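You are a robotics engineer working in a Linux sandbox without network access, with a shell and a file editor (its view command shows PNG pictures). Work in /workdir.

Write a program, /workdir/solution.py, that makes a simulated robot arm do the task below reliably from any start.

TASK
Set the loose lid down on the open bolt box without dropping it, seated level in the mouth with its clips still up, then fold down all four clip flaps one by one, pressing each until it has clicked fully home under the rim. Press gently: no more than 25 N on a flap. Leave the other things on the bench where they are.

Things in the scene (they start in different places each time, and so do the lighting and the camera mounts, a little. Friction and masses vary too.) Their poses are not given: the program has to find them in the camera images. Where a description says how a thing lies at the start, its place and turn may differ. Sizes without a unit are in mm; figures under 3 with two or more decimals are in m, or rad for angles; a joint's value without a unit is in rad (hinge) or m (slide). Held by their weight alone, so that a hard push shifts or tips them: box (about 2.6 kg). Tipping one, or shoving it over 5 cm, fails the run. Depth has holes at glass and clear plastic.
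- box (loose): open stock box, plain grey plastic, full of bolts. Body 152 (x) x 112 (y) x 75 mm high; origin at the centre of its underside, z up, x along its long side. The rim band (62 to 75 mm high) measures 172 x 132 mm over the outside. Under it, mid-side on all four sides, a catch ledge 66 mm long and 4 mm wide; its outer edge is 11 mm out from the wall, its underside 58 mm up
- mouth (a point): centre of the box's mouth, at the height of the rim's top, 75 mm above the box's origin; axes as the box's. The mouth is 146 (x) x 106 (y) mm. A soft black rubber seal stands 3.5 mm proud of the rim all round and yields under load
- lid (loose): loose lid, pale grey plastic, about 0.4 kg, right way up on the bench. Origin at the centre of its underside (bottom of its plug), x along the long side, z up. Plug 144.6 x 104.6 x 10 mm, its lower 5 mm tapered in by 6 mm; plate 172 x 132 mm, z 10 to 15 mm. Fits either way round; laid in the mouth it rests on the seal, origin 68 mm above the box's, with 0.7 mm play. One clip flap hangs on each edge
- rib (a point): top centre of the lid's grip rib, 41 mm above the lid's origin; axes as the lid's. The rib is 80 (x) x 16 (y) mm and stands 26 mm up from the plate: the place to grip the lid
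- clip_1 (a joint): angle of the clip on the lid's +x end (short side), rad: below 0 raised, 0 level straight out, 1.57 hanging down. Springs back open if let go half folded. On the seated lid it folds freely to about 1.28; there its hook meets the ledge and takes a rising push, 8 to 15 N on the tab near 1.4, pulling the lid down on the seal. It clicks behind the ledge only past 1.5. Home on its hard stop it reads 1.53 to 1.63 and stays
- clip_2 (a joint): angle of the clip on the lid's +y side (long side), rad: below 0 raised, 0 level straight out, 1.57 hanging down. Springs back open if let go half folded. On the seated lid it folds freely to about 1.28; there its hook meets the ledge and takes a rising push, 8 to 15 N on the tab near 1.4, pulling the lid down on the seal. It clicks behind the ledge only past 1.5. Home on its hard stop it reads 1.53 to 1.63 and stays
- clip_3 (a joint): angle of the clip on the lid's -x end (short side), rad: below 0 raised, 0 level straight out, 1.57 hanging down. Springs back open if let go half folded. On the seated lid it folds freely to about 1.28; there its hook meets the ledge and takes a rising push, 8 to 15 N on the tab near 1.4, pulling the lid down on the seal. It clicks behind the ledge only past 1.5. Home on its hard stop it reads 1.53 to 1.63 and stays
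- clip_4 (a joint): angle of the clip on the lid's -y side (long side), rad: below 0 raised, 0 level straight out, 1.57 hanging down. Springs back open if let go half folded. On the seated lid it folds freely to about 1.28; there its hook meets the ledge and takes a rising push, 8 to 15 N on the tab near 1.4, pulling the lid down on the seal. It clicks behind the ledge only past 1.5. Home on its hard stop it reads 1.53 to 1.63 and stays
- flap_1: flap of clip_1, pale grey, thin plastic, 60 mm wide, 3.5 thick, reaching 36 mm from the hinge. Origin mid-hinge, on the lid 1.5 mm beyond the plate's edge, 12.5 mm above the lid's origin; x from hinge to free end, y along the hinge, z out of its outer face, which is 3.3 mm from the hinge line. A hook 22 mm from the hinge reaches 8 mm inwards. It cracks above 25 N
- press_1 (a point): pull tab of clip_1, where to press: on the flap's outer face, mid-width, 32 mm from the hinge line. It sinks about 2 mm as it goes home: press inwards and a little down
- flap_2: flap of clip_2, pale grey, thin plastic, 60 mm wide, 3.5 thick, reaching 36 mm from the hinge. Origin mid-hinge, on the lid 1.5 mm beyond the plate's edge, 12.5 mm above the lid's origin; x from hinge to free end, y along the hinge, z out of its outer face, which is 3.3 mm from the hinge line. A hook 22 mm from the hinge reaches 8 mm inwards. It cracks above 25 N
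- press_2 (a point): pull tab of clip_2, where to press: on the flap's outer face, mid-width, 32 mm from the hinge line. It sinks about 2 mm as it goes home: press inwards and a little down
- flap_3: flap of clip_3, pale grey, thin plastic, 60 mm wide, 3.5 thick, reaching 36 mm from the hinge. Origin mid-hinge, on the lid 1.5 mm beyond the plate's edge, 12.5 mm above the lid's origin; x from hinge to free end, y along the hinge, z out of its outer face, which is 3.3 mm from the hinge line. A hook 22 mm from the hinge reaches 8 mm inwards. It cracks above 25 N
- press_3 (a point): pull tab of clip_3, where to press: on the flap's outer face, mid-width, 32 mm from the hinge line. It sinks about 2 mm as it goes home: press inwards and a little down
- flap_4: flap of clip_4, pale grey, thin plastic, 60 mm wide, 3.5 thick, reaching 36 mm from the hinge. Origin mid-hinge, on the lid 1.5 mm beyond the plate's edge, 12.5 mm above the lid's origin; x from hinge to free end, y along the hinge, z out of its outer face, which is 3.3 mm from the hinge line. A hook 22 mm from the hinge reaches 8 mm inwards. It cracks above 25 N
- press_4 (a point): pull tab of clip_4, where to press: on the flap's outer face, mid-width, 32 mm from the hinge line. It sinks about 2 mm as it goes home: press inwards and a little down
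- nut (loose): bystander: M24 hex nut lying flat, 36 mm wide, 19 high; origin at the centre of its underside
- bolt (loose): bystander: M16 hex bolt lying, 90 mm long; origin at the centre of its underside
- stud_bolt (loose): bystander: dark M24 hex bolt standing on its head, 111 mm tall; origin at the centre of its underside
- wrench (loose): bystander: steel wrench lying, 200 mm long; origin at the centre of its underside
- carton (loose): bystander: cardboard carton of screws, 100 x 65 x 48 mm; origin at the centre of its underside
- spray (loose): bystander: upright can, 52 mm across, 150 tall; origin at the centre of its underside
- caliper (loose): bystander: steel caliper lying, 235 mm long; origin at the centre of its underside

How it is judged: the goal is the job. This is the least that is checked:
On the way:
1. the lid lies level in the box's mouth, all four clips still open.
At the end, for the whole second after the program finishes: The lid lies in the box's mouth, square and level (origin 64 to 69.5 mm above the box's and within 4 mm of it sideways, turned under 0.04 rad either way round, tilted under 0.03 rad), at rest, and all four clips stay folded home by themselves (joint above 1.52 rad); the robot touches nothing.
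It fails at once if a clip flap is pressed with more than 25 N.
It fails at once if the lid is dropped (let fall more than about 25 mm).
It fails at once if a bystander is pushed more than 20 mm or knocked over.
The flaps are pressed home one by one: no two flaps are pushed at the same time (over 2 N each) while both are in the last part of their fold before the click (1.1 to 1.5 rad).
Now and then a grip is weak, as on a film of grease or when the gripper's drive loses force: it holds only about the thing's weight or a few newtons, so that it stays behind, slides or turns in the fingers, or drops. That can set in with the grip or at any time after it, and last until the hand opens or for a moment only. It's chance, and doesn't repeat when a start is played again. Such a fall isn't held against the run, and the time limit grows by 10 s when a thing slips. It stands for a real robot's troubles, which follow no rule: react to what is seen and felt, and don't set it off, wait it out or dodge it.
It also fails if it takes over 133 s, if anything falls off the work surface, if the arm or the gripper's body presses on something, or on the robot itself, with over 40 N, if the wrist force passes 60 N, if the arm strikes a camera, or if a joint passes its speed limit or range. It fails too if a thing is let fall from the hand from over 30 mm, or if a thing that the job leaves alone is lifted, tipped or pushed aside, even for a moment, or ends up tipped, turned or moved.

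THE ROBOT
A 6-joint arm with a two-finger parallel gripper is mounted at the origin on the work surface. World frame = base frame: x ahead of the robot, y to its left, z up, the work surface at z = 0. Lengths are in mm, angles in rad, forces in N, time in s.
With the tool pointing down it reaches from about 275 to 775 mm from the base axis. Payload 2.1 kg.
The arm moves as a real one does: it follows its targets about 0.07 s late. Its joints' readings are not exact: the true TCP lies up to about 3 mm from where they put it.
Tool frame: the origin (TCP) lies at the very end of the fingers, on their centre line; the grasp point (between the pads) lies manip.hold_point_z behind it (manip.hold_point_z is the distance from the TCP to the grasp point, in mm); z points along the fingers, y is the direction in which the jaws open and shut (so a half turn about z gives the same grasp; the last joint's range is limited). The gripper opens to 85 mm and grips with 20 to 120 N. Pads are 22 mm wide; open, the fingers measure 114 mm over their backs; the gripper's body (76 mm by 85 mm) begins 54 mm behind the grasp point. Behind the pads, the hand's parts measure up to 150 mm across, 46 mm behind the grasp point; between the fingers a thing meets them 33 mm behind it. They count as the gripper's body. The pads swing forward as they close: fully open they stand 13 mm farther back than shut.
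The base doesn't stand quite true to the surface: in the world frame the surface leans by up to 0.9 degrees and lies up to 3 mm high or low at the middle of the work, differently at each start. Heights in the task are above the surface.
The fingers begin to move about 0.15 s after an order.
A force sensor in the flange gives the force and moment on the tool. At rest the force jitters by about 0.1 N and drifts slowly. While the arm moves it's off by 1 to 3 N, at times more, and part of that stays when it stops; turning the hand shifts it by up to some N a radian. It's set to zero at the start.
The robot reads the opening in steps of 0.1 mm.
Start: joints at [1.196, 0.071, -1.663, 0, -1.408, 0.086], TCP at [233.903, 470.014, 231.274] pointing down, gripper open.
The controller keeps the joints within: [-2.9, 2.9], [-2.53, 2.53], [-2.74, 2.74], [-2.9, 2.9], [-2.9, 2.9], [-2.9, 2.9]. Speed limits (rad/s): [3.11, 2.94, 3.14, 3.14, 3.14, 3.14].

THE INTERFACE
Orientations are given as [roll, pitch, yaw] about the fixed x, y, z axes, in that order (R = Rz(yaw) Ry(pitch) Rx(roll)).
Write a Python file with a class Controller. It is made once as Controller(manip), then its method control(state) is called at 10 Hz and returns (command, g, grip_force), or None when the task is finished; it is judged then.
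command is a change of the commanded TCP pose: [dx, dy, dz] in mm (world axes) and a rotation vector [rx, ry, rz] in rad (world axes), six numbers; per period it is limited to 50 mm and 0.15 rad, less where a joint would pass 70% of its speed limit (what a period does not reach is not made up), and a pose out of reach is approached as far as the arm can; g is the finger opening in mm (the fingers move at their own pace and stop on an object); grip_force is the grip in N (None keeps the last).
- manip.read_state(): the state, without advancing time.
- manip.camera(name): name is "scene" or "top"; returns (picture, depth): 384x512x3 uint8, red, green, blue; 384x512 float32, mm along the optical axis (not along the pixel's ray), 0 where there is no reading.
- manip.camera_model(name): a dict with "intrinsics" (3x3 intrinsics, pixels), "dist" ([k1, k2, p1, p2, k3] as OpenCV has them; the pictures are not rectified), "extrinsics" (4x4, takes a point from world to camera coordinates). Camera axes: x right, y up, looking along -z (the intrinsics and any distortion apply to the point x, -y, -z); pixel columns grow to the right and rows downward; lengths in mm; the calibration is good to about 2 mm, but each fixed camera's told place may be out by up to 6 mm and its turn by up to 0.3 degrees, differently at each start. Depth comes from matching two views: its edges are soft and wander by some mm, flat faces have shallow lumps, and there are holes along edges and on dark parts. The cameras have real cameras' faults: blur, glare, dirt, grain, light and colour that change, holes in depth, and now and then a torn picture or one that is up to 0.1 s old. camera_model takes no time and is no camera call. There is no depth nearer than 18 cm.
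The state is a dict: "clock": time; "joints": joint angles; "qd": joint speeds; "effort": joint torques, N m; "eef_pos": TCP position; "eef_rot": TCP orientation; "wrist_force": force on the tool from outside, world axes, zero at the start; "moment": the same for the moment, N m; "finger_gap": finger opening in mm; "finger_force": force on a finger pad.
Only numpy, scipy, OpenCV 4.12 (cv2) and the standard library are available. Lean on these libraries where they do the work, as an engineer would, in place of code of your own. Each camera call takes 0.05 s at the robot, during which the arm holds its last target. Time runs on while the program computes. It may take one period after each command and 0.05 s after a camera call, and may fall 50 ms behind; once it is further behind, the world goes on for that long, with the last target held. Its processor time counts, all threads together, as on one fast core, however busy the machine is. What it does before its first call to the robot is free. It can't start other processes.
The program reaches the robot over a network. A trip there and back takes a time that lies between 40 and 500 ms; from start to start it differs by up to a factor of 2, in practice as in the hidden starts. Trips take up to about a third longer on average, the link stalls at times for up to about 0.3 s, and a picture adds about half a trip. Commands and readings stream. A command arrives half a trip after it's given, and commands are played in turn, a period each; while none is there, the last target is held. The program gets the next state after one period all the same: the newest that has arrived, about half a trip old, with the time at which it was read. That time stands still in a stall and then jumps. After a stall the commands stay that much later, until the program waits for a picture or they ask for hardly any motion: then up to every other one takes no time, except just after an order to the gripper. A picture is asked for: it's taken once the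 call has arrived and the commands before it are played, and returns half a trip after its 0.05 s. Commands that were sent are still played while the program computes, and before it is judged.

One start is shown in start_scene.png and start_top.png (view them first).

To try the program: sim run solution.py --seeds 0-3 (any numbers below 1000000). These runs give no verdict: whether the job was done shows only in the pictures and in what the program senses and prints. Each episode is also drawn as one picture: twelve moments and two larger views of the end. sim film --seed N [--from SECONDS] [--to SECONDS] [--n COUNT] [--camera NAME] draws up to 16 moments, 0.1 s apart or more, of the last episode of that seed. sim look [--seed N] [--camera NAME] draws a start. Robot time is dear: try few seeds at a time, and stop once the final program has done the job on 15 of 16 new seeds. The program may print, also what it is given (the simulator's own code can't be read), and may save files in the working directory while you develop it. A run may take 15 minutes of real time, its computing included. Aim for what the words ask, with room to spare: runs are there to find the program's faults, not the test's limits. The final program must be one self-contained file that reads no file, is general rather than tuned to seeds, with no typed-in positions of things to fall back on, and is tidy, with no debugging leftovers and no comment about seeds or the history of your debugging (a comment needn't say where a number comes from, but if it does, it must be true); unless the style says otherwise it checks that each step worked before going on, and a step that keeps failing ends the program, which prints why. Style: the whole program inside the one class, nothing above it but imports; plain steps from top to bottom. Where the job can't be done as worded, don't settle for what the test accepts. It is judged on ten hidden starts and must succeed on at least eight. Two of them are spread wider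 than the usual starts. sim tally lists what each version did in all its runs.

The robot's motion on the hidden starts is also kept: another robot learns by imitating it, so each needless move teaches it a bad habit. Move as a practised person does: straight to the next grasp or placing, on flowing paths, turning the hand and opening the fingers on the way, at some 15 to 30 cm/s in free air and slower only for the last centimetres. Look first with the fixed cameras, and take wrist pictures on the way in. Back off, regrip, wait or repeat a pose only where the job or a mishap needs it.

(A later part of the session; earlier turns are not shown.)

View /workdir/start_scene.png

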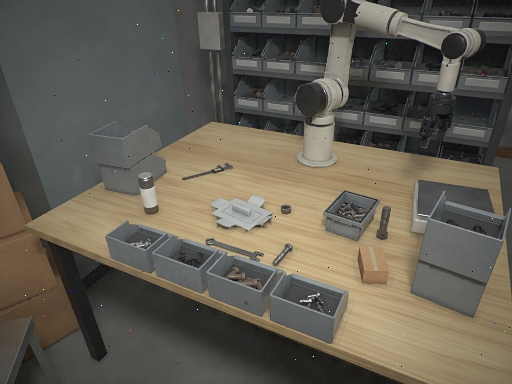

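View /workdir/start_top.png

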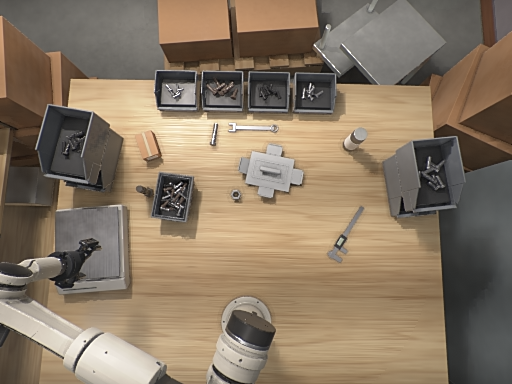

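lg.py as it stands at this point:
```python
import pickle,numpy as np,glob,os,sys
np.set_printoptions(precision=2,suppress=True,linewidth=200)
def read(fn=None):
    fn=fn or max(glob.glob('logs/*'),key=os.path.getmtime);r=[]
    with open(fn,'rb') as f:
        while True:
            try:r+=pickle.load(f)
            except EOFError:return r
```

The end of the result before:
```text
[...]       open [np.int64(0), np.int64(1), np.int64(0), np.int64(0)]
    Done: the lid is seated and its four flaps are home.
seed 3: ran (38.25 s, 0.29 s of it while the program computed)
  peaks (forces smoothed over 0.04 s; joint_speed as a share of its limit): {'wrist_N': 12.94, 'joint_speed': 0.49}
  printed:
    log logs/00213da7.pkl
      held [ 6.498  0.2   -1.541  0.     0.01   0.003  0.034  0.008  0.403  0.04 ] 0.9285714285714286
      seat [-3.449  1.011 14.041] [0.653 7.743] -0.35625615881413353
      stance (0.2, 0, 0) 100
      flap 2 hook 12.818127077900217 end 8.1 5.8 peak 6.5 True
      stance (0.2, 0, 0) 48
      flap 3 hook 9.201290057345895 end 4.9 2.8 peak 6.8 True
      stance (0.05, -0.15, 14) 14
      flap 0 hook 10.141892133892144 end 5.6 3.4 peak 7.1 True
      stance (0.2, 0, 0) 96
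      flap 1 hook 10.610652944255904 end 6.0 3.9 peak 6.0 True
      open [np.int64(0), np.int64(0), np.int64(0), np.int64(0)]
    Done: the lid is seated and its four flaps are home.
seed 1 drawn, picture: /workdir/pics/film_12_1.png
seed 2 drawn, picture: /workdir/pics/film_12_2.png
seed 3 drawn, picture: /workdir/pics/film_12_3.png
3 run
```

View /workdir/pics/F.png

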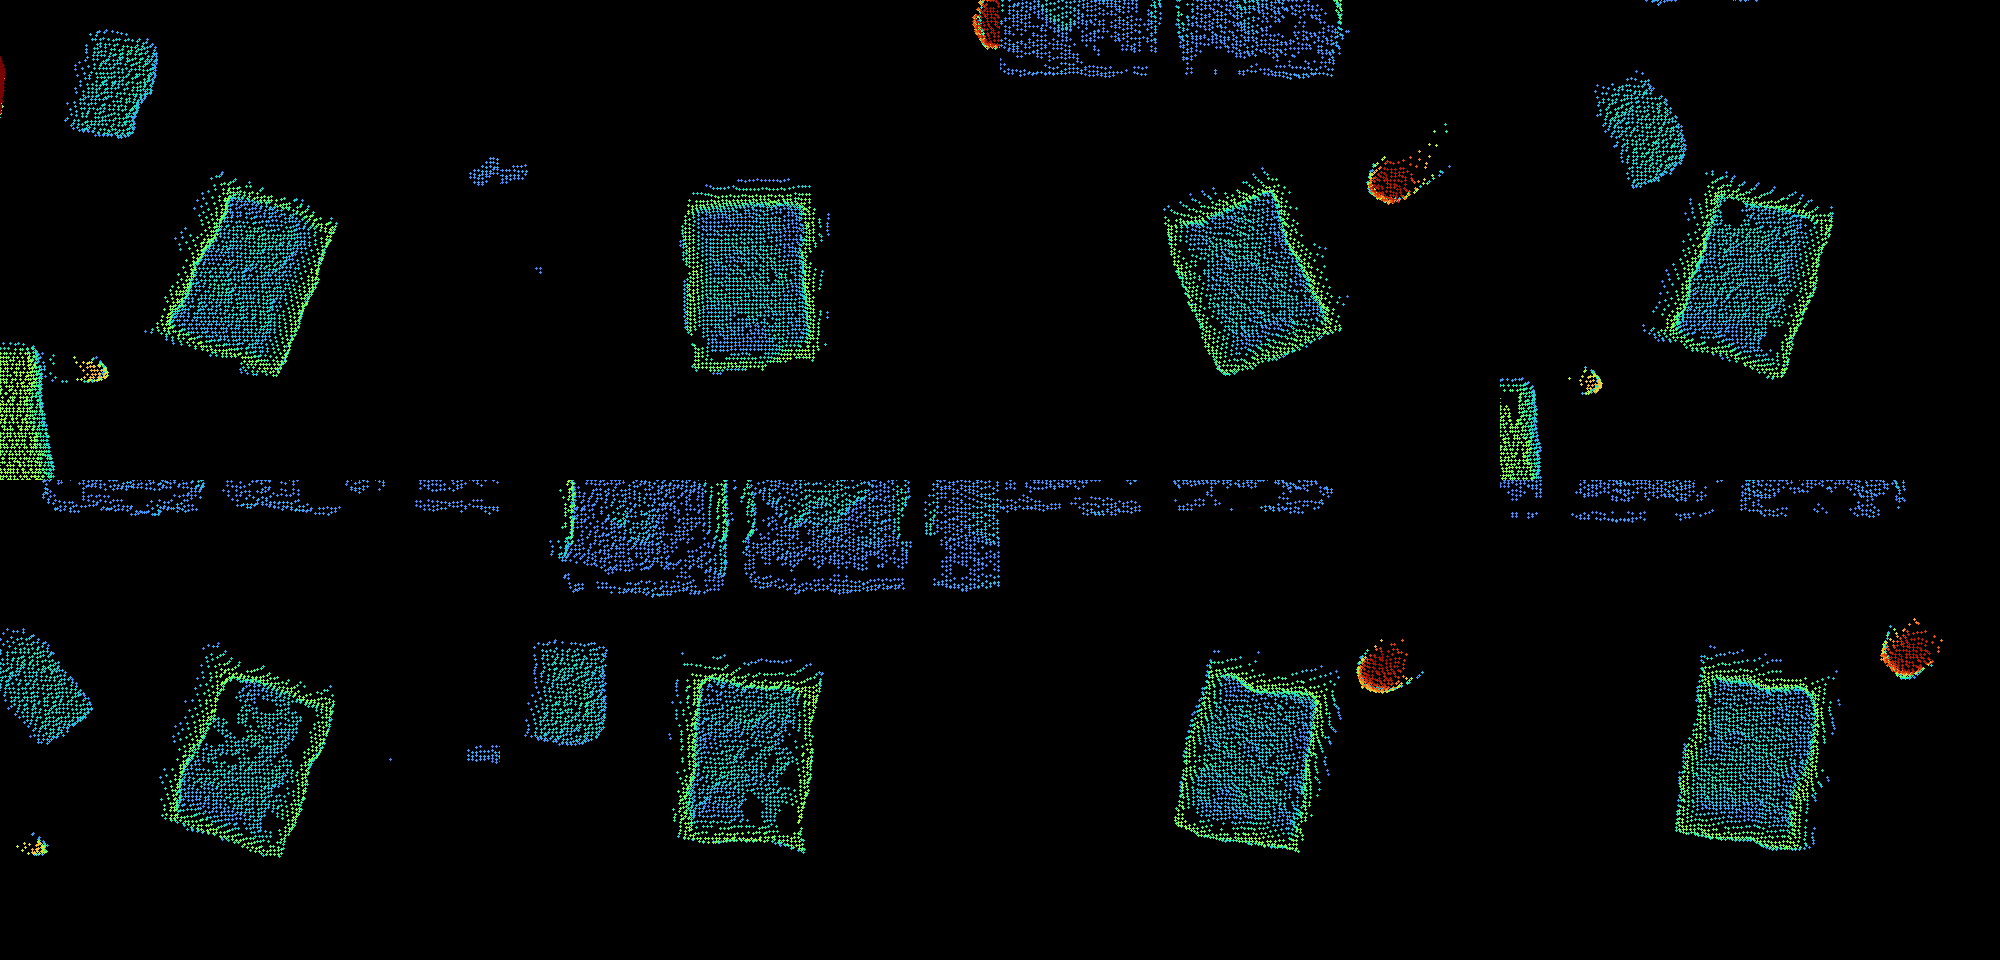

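```bash
cd /workdir; cat > t8.py <<'E'
from lg import *
import cv2
from scipy.spatial.transform import Rotation as R
rows=[]
for fn in sys.argv[1:]:
    r=read(fn);S=[x for x in r if x[0]=='st'];segs=[];cur=None
    for i,x in enumerate(S):
        if x[1]=='close_flap' and x[3][2]<56:
            if cur is None: cur=i
        elif cur is not None: segs.append((cur,i));cur=None
    ims=[]
    for a,b in segs[:4]:
        T=[x[2] for x in S[a+5:b+9]];P=np.array([s['eef_pos'] for s in T]);F=np.array([s['wrist_force'] for s in T])
        o=(S[a+2][3]-S[b-1][3])[:3];o[2]=0;o/=np.linalg.norm(o);F-=F[:3].mean(0);x=(P-P[2])@o
        im=np.full((330,450,3),255,np.uint8)
        for g in range(-6,20,2):cv2.line(im,(0,240-g*12),(450,240-g*12),(225,)*3 if g else (0,0,0))
        for g in range(0,30,2):cv2.line(im,(g*18,0),(g*18,330),(225,)*3)
        for v,c in((F@o,(0,0,255)),(F[:,2],(255,0,0))):
            pts=np.c_[-x*18,240-v*12].astype(np.int32);cv2.polylines(im,[pts],False,c)
            for p in pts:cv2.circle(im,tuple(p),2,c,-1)
        cv2.circle(im,(int(-x[b-a-5]*18),240),6,(0,160,0),2);ims.append(im)
    rows.append(np.hstack(ims+[im*0]*(4-len(ims))))
cv2.imwrite('pics/F.png',np.vstack(rows))
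E
python3 t8.py $(grep -o 'logs/.*pkl' out.txt)
```

View /workdir/pics/F.png

View /workdir/pics/film_12_2.png

```text
Traceback (most recent call last):
  File "/workdir/t8.py", line 22, in <module>
    rows.append(np.hstack(ims+[im*0]*(4-len(ims))))
                               ^^
NameError: name 'im' is not defined. Did you mean: 'i'?
```

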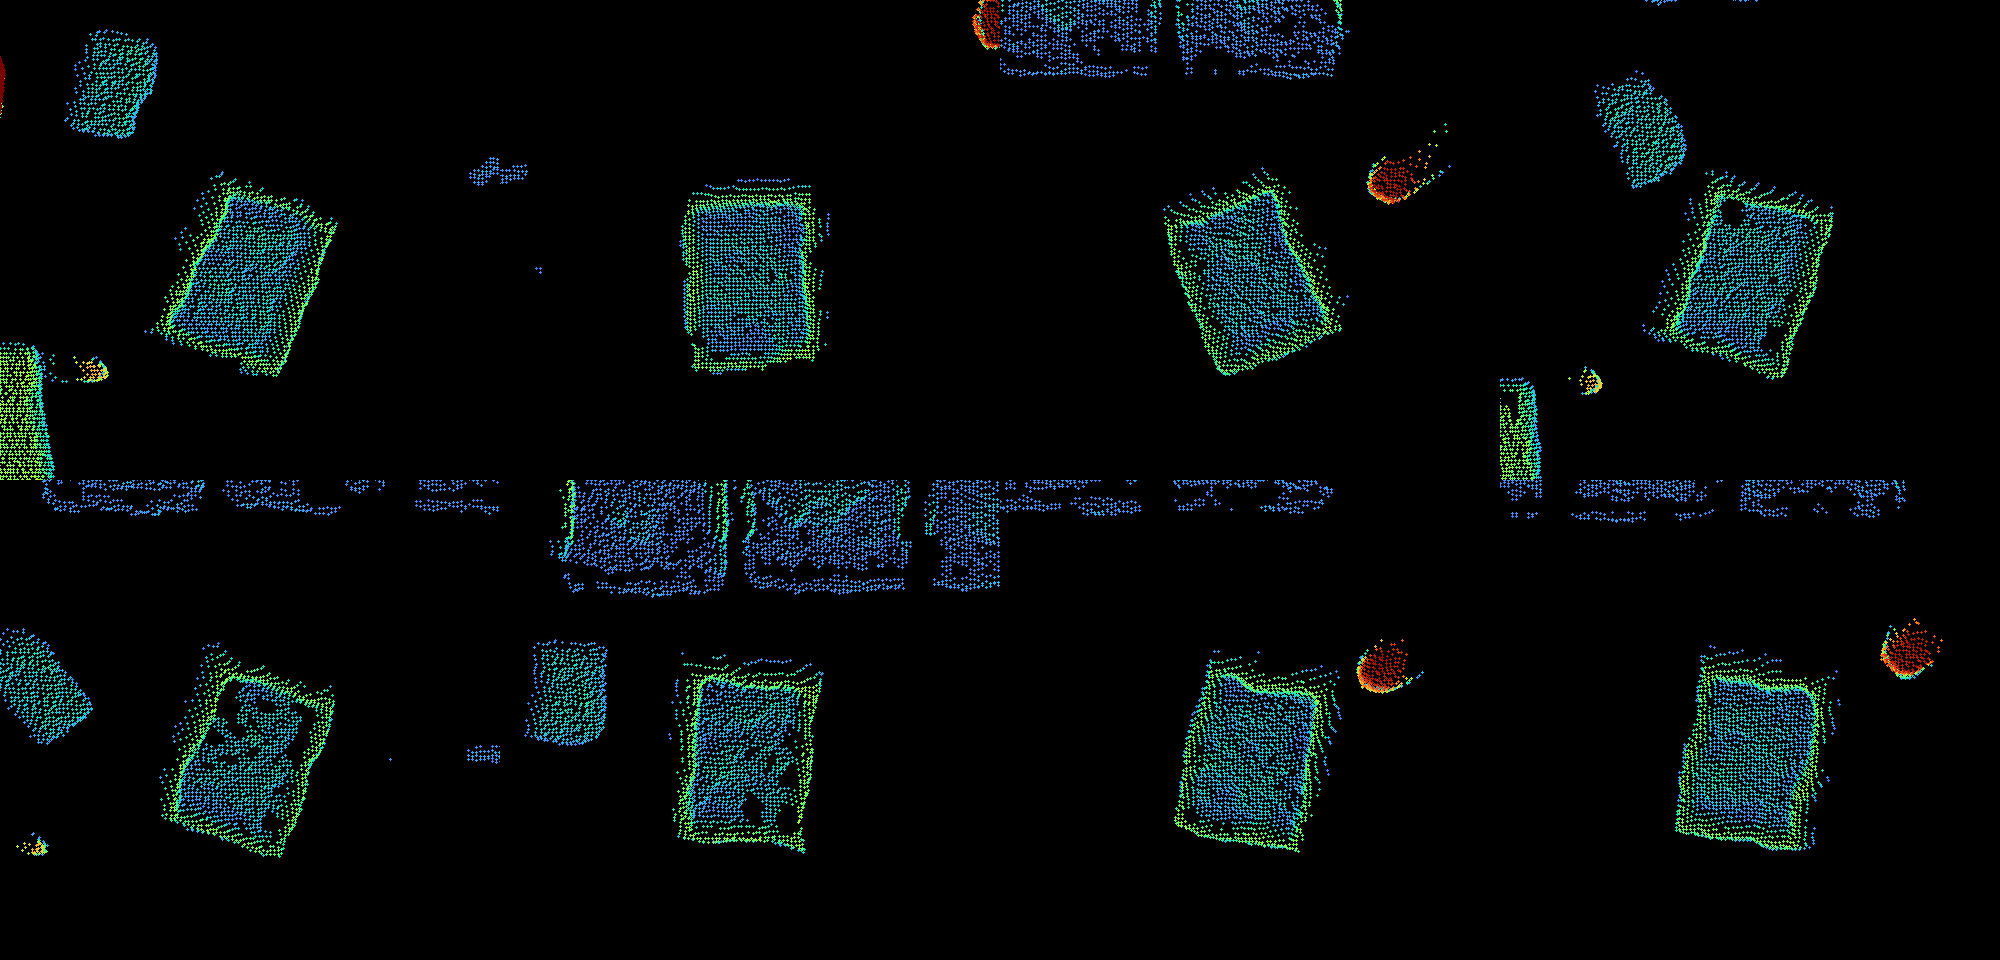

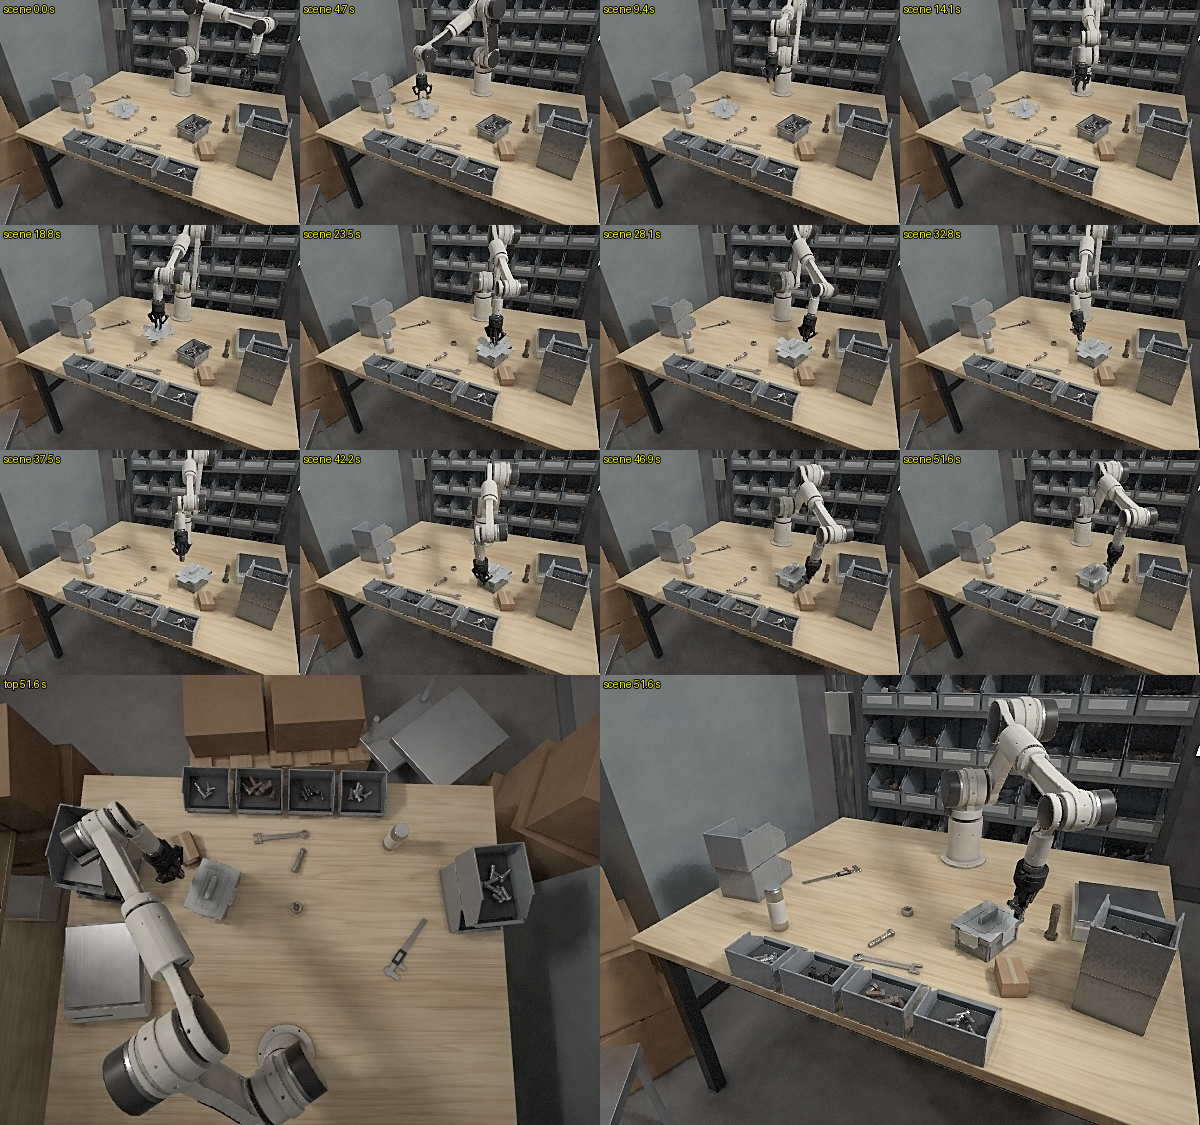

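```bash
cd /workdir; sed -i "s/x\[1\]=='close_flap' and x\[3\]\[2\]<56/x[1] in ('','close_flap') and x[3][2]<56 and x[4]==0 and x[2]['finger_gap']<5/" t8.py; sed -i 's/names\[1:-1\]/names[1:]/' wrap.txt; python3 t8.py $(grep -o 'logs/.*pkl' out.txt)
python3 - <<'E'
from lg import *
r=read('logs/00436f39.pkl')
for x in r:
    if x[0]=='st' and 4.5<x[2]['clock']<8: s=x[2];print(x[1],'%.2f'%s['clock'],x[3][:3],s['eef_pos'],s['wrist_force'],s['finger_gap'],round(s['finger_force'],1))
E
```

View /workdir/pics/F.png

```text
pick 4.60 [0. 0. 0.] [ 459.07 -252.35   99.6 ] [-0.2  -1.42  0.83] 44.044 0.0
pick 4.70 [0. 0. 0.] [ 461.72 -260.45   84.63] [-0.43 -2.05  1.46] 44.044 0.0
pick 4.73 [0. 0. 0.] [ 462.23 -261.76   79.14] [ 0.49 -1.78  1.47] 44.044 0.0
pick 4.90 [0. 0. 0.] [ 462.79 -262.26   53.03] [-0.92 -1.24 -0.21] 44.044 0.0
pick 4.99 [0. 0. 0.] [ 463.04 -261.7    41.64] [-1.3  -1.24 -1.39] 44.044 0.0
pick 5.11 [0. 0. 0.] [ 462.5  -260.88   33.62] [-0.81 -1.39 -0.64] 44.044 0.0
pick 5.17 [0. 0. 0.] [ 463.86 -261.36   32.1 ] [-0.6  -1.21  0.35] 44.044 0.0
pick 5.22 [0. 0. 0.] [ 464.34 -261.46   29.74] [-0.58 -1.12 -0.04] 44.044 0.0
pick 5.32 [0. 0. 0.] [ 463.8  -261.03   24.46] [-0.35 -0.61 -0.76] 44.044 0.0
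pick 5.49 [0. 0. 0.] [ 463.37 -260.73   19.75] [-0.8  -0.74  0.02] 34.463 0.0
pick 5.58 [0. 0. 0.] [ 463.67 -260.91   19.76] [ 0.25 -4.11  2.4 ] 20.735 1.0
 5.70 [0. 0. 0.] [ 463.73 -260.89   19.94] [-0.8  -1.73  4.26] 14.443000000000001 60.6
 5.80 [0. 0. 0.] [ 463.73 -260.89   19.95] [-0.81 -1.79  4.18] 14.443000000000001 60.7
 5.91 [0. 0. 0.] [ 463.67 -260.82   19.86] [ 0.25 -1.7  -0.75] 15.587 18.4
 5.98 [0. 0. 0.] [ 463.66 -260.81   19.84] [-0.1  -1.4   0.37] 15.73 12.6
 6.08 [0. 0. 0.] [ 463.67 -260.81   19.83] [-0.02 -1.68 -0.05] 15.73 12.2
 6.17 [0. 0. 0.] [ 463.06 -260.53   20.73] [ 0.09 -1.39 -0.94] 15.73 11.8
 6.26 [0. 0. 0.] [ 462.15 -260.06   25.14] [-0.03 -2.84 -1.49] 15.73 10.1
release 6.40 [0. 0. 0.] [ 462.84 -260.29   42.29] [-1.25 -1.4  -1.2 ] 9.152000000000001 0.0
release 6.50 [0. 0. 0.] [ 463.46 -260.59   59.8 ] [-0.54 -1.62 -0.21] 0.0 0.0
release 6.60 [0. 0. 0.] [ 463.99 -260.95   78.5 ] [-1.38 -2.29  0.34] 0.0 0.0
release 6.70 [0. 0. 0.] [ 463.84 -260.86   93.6 ] [ 0.02 -0.36 -1.49] 0.0 0.0
release 6.79 [0. 0. 0.] [ 463.82 -258.51  107.11] [ 0.31 -0.88 -0.14] 0.0 0.0
release 6.88 [0. 0. 0.] [ 465.37 -254.52  115.47] [ 0.1  -0.67  1.69] 0.0 0.0
release 6.99 [0. 0. 0.] [ 465.14 -253.97  114.88] [-0.73 -1.37  0.31] 7.15 0.0
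move 7.09 [0. 0. 0.] [ 464.54 -253.96  113.41] [-0.8  -1.13 -0.13] 22.022 0.0
move 7.18 [0. 0. 0.] [ 464.34 -254.13  113.11] [-0.96 -1.04  0.31] 33.605000000000004 0.0
move 7.24 [0. 0. 0.] [ 464.3  -254.21  113.11] [-0.83 -1.19  0.28] 34.034 0.0
move 7.35 [0. 0. 0.] [ 464.22 -254.29  113.08] [-1.01 -0.86  0.19] 34.034 0.0
move 7.51 [0. 0. 0.] [ 464.08 -254.29  112.98] [-0.73 -0.94 -0.08] 34.034 0.0
move 7.59 [0. 0. 0.] [ 463.03 -253.85  113.55] [-0.71 -1.02 -0.01] 34.034 0.0
move 7.71 [0. 0. 0.] [ 462.8  -253.86  121.78] [-0.87 -1.26 -1.3 ] 34.034 0.0
move 7.81 [0. 0. 0.] [ 463.46 -254.37  135.85] [-2.   -1.48  0.05] 34.034 0.0
move 7.88 [0. 0. 0.] [ 464.27 -254.89  146.58] [-1.02 -2.33 -0.43] 34.034 0.0
move 7.99 [0. 0. 0.] [ 463.63 -254.82  165.97] [-1.85  0.    0.05] 34.034 0.0
/workdir/t8.py:14: RuntimeWarning: invalid value encountered in divide
  o=(S[a+2][3]-S[b-1][3])[:3];o[2]=0;o/=np.linalg.norm(o);F-=F[:3].mean(0);x=(P-P[2])@o
/workdir/t8.py:19: RuntimeWarning: invalid value encountered in cast
  pts=np.c_[-x*18,240-v*12].astype(np.int32);cv2.polylines(im,[pts],False,c)
Traceback (most recent call last):
  File "/workdir/t8.py", line 21, in <module>
    cv2.circle(im,(int(-x[b-a-5]*18),240),6,(0,160,0),2);ims.append(im)
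                   ~~~^^^^^^^^^^^^^^
ValueError: cannot convert float NaN to integer
```

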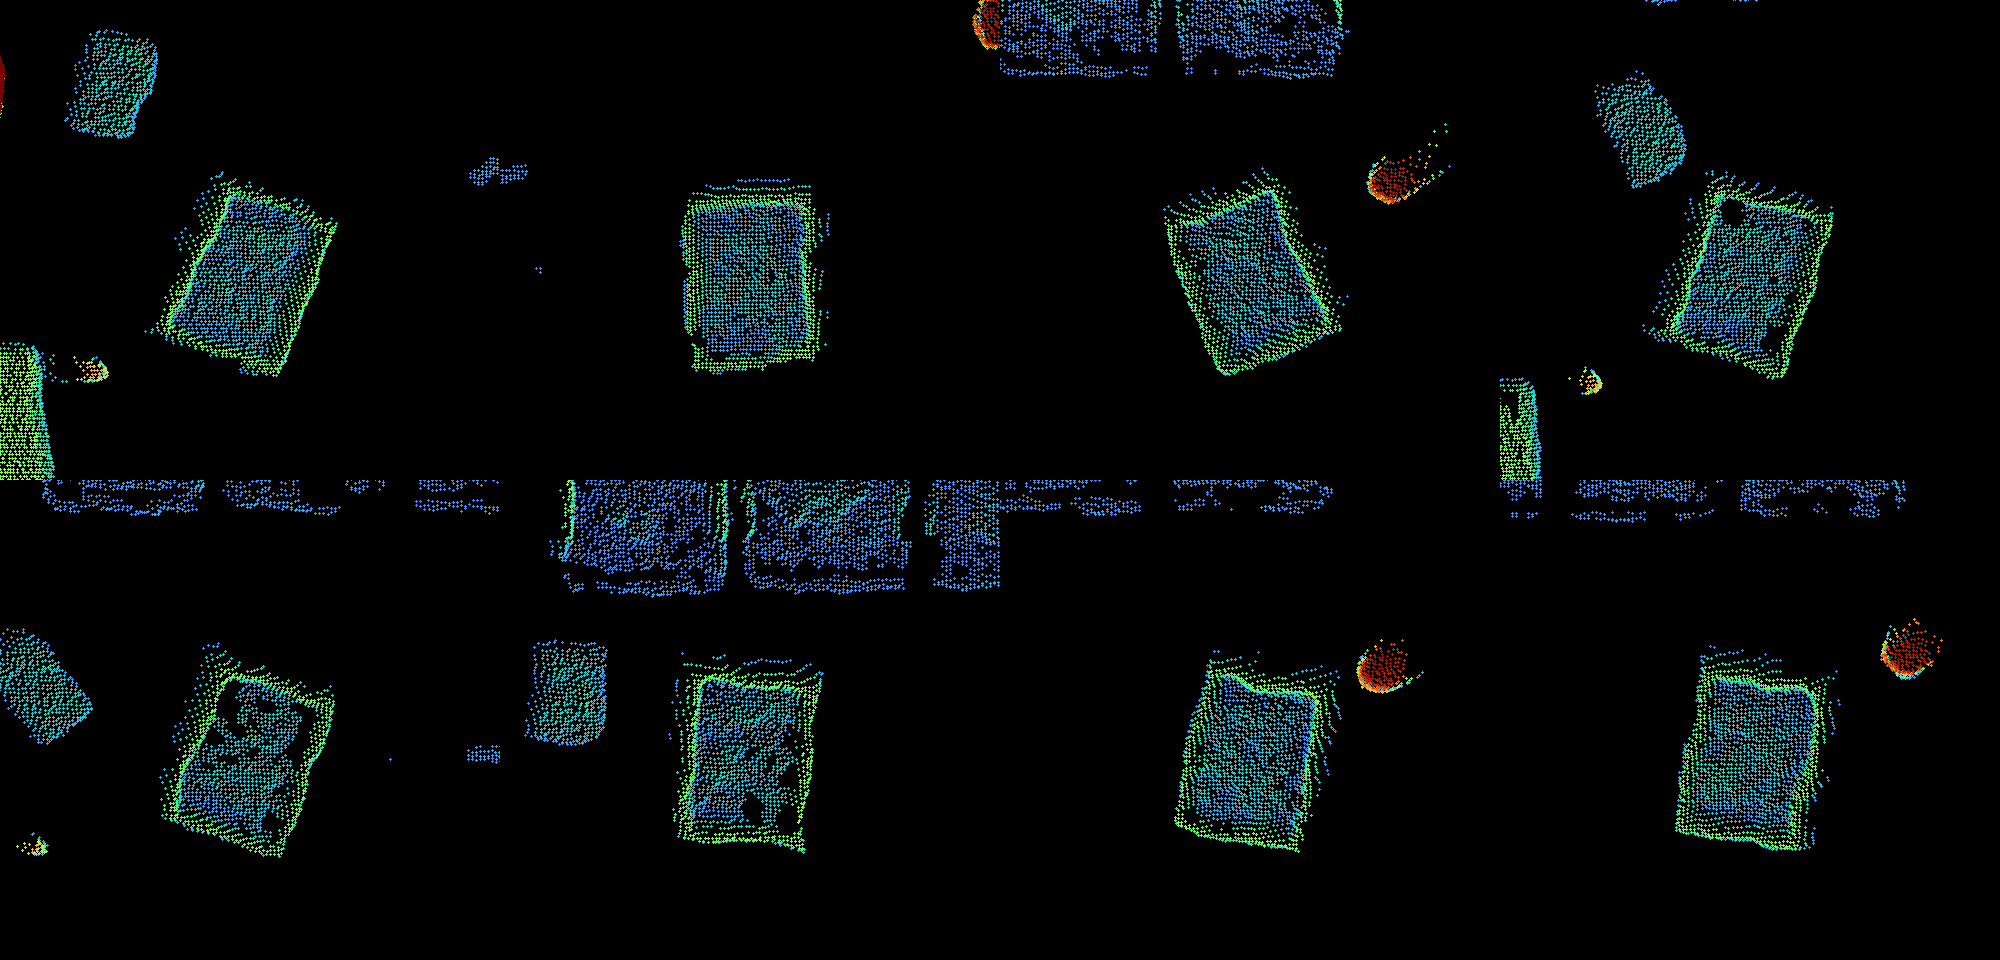

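```bash
cd /workdir; sed -i "s/getattr(s, 'at'/getattr(s, 'target'/" wrap.txt; cat > t8.py <<'E'
import numpy as np,cv2,sys
segs=[];cur=[]
for l in open('out.txt'):
    w=l.split()
    if w and w[0]=='P':cur.append([float(v) for v in w[2:]])
    elif w and w[0]=='flap':segs.append(np.array(cur));cur=[]
ims=[]
for s in segs[:20]:
    im=np.full((330,450,3),255,np.uint8)
    for g in range(-6,20,2):cv2.line(im,(0,240-g*12),(450,240-g*12),(225,)*3 if g else (0,0,0))
    for g in range(0,30,2):cv2.line(im,(g*18,0),(g*18,330),(225,)*3 if g not in(12,22) else (0,0,0))
    for v,c in((s[:,2],(0,0,255)),(s[:,3],(255,0,0))):
        pts=np.c_[(22-s[:,1])*18,240-v*12].astype(np.int32);cv2.polylines(im,[pts],False,c)
        for p in pts:cv2.circle(im,tuple(map(int,p)),2,c,-1)
    ims.append(im)
ims+=[im*0]*(-len(ims)%4)
cv2.imwrite('pics/P.png',np.vstack([np.hstack(ims[i:i+4]) for i in range(0,len(ims),4)]))
E
python3 t8.py
```

View /workdir/pics/P.png

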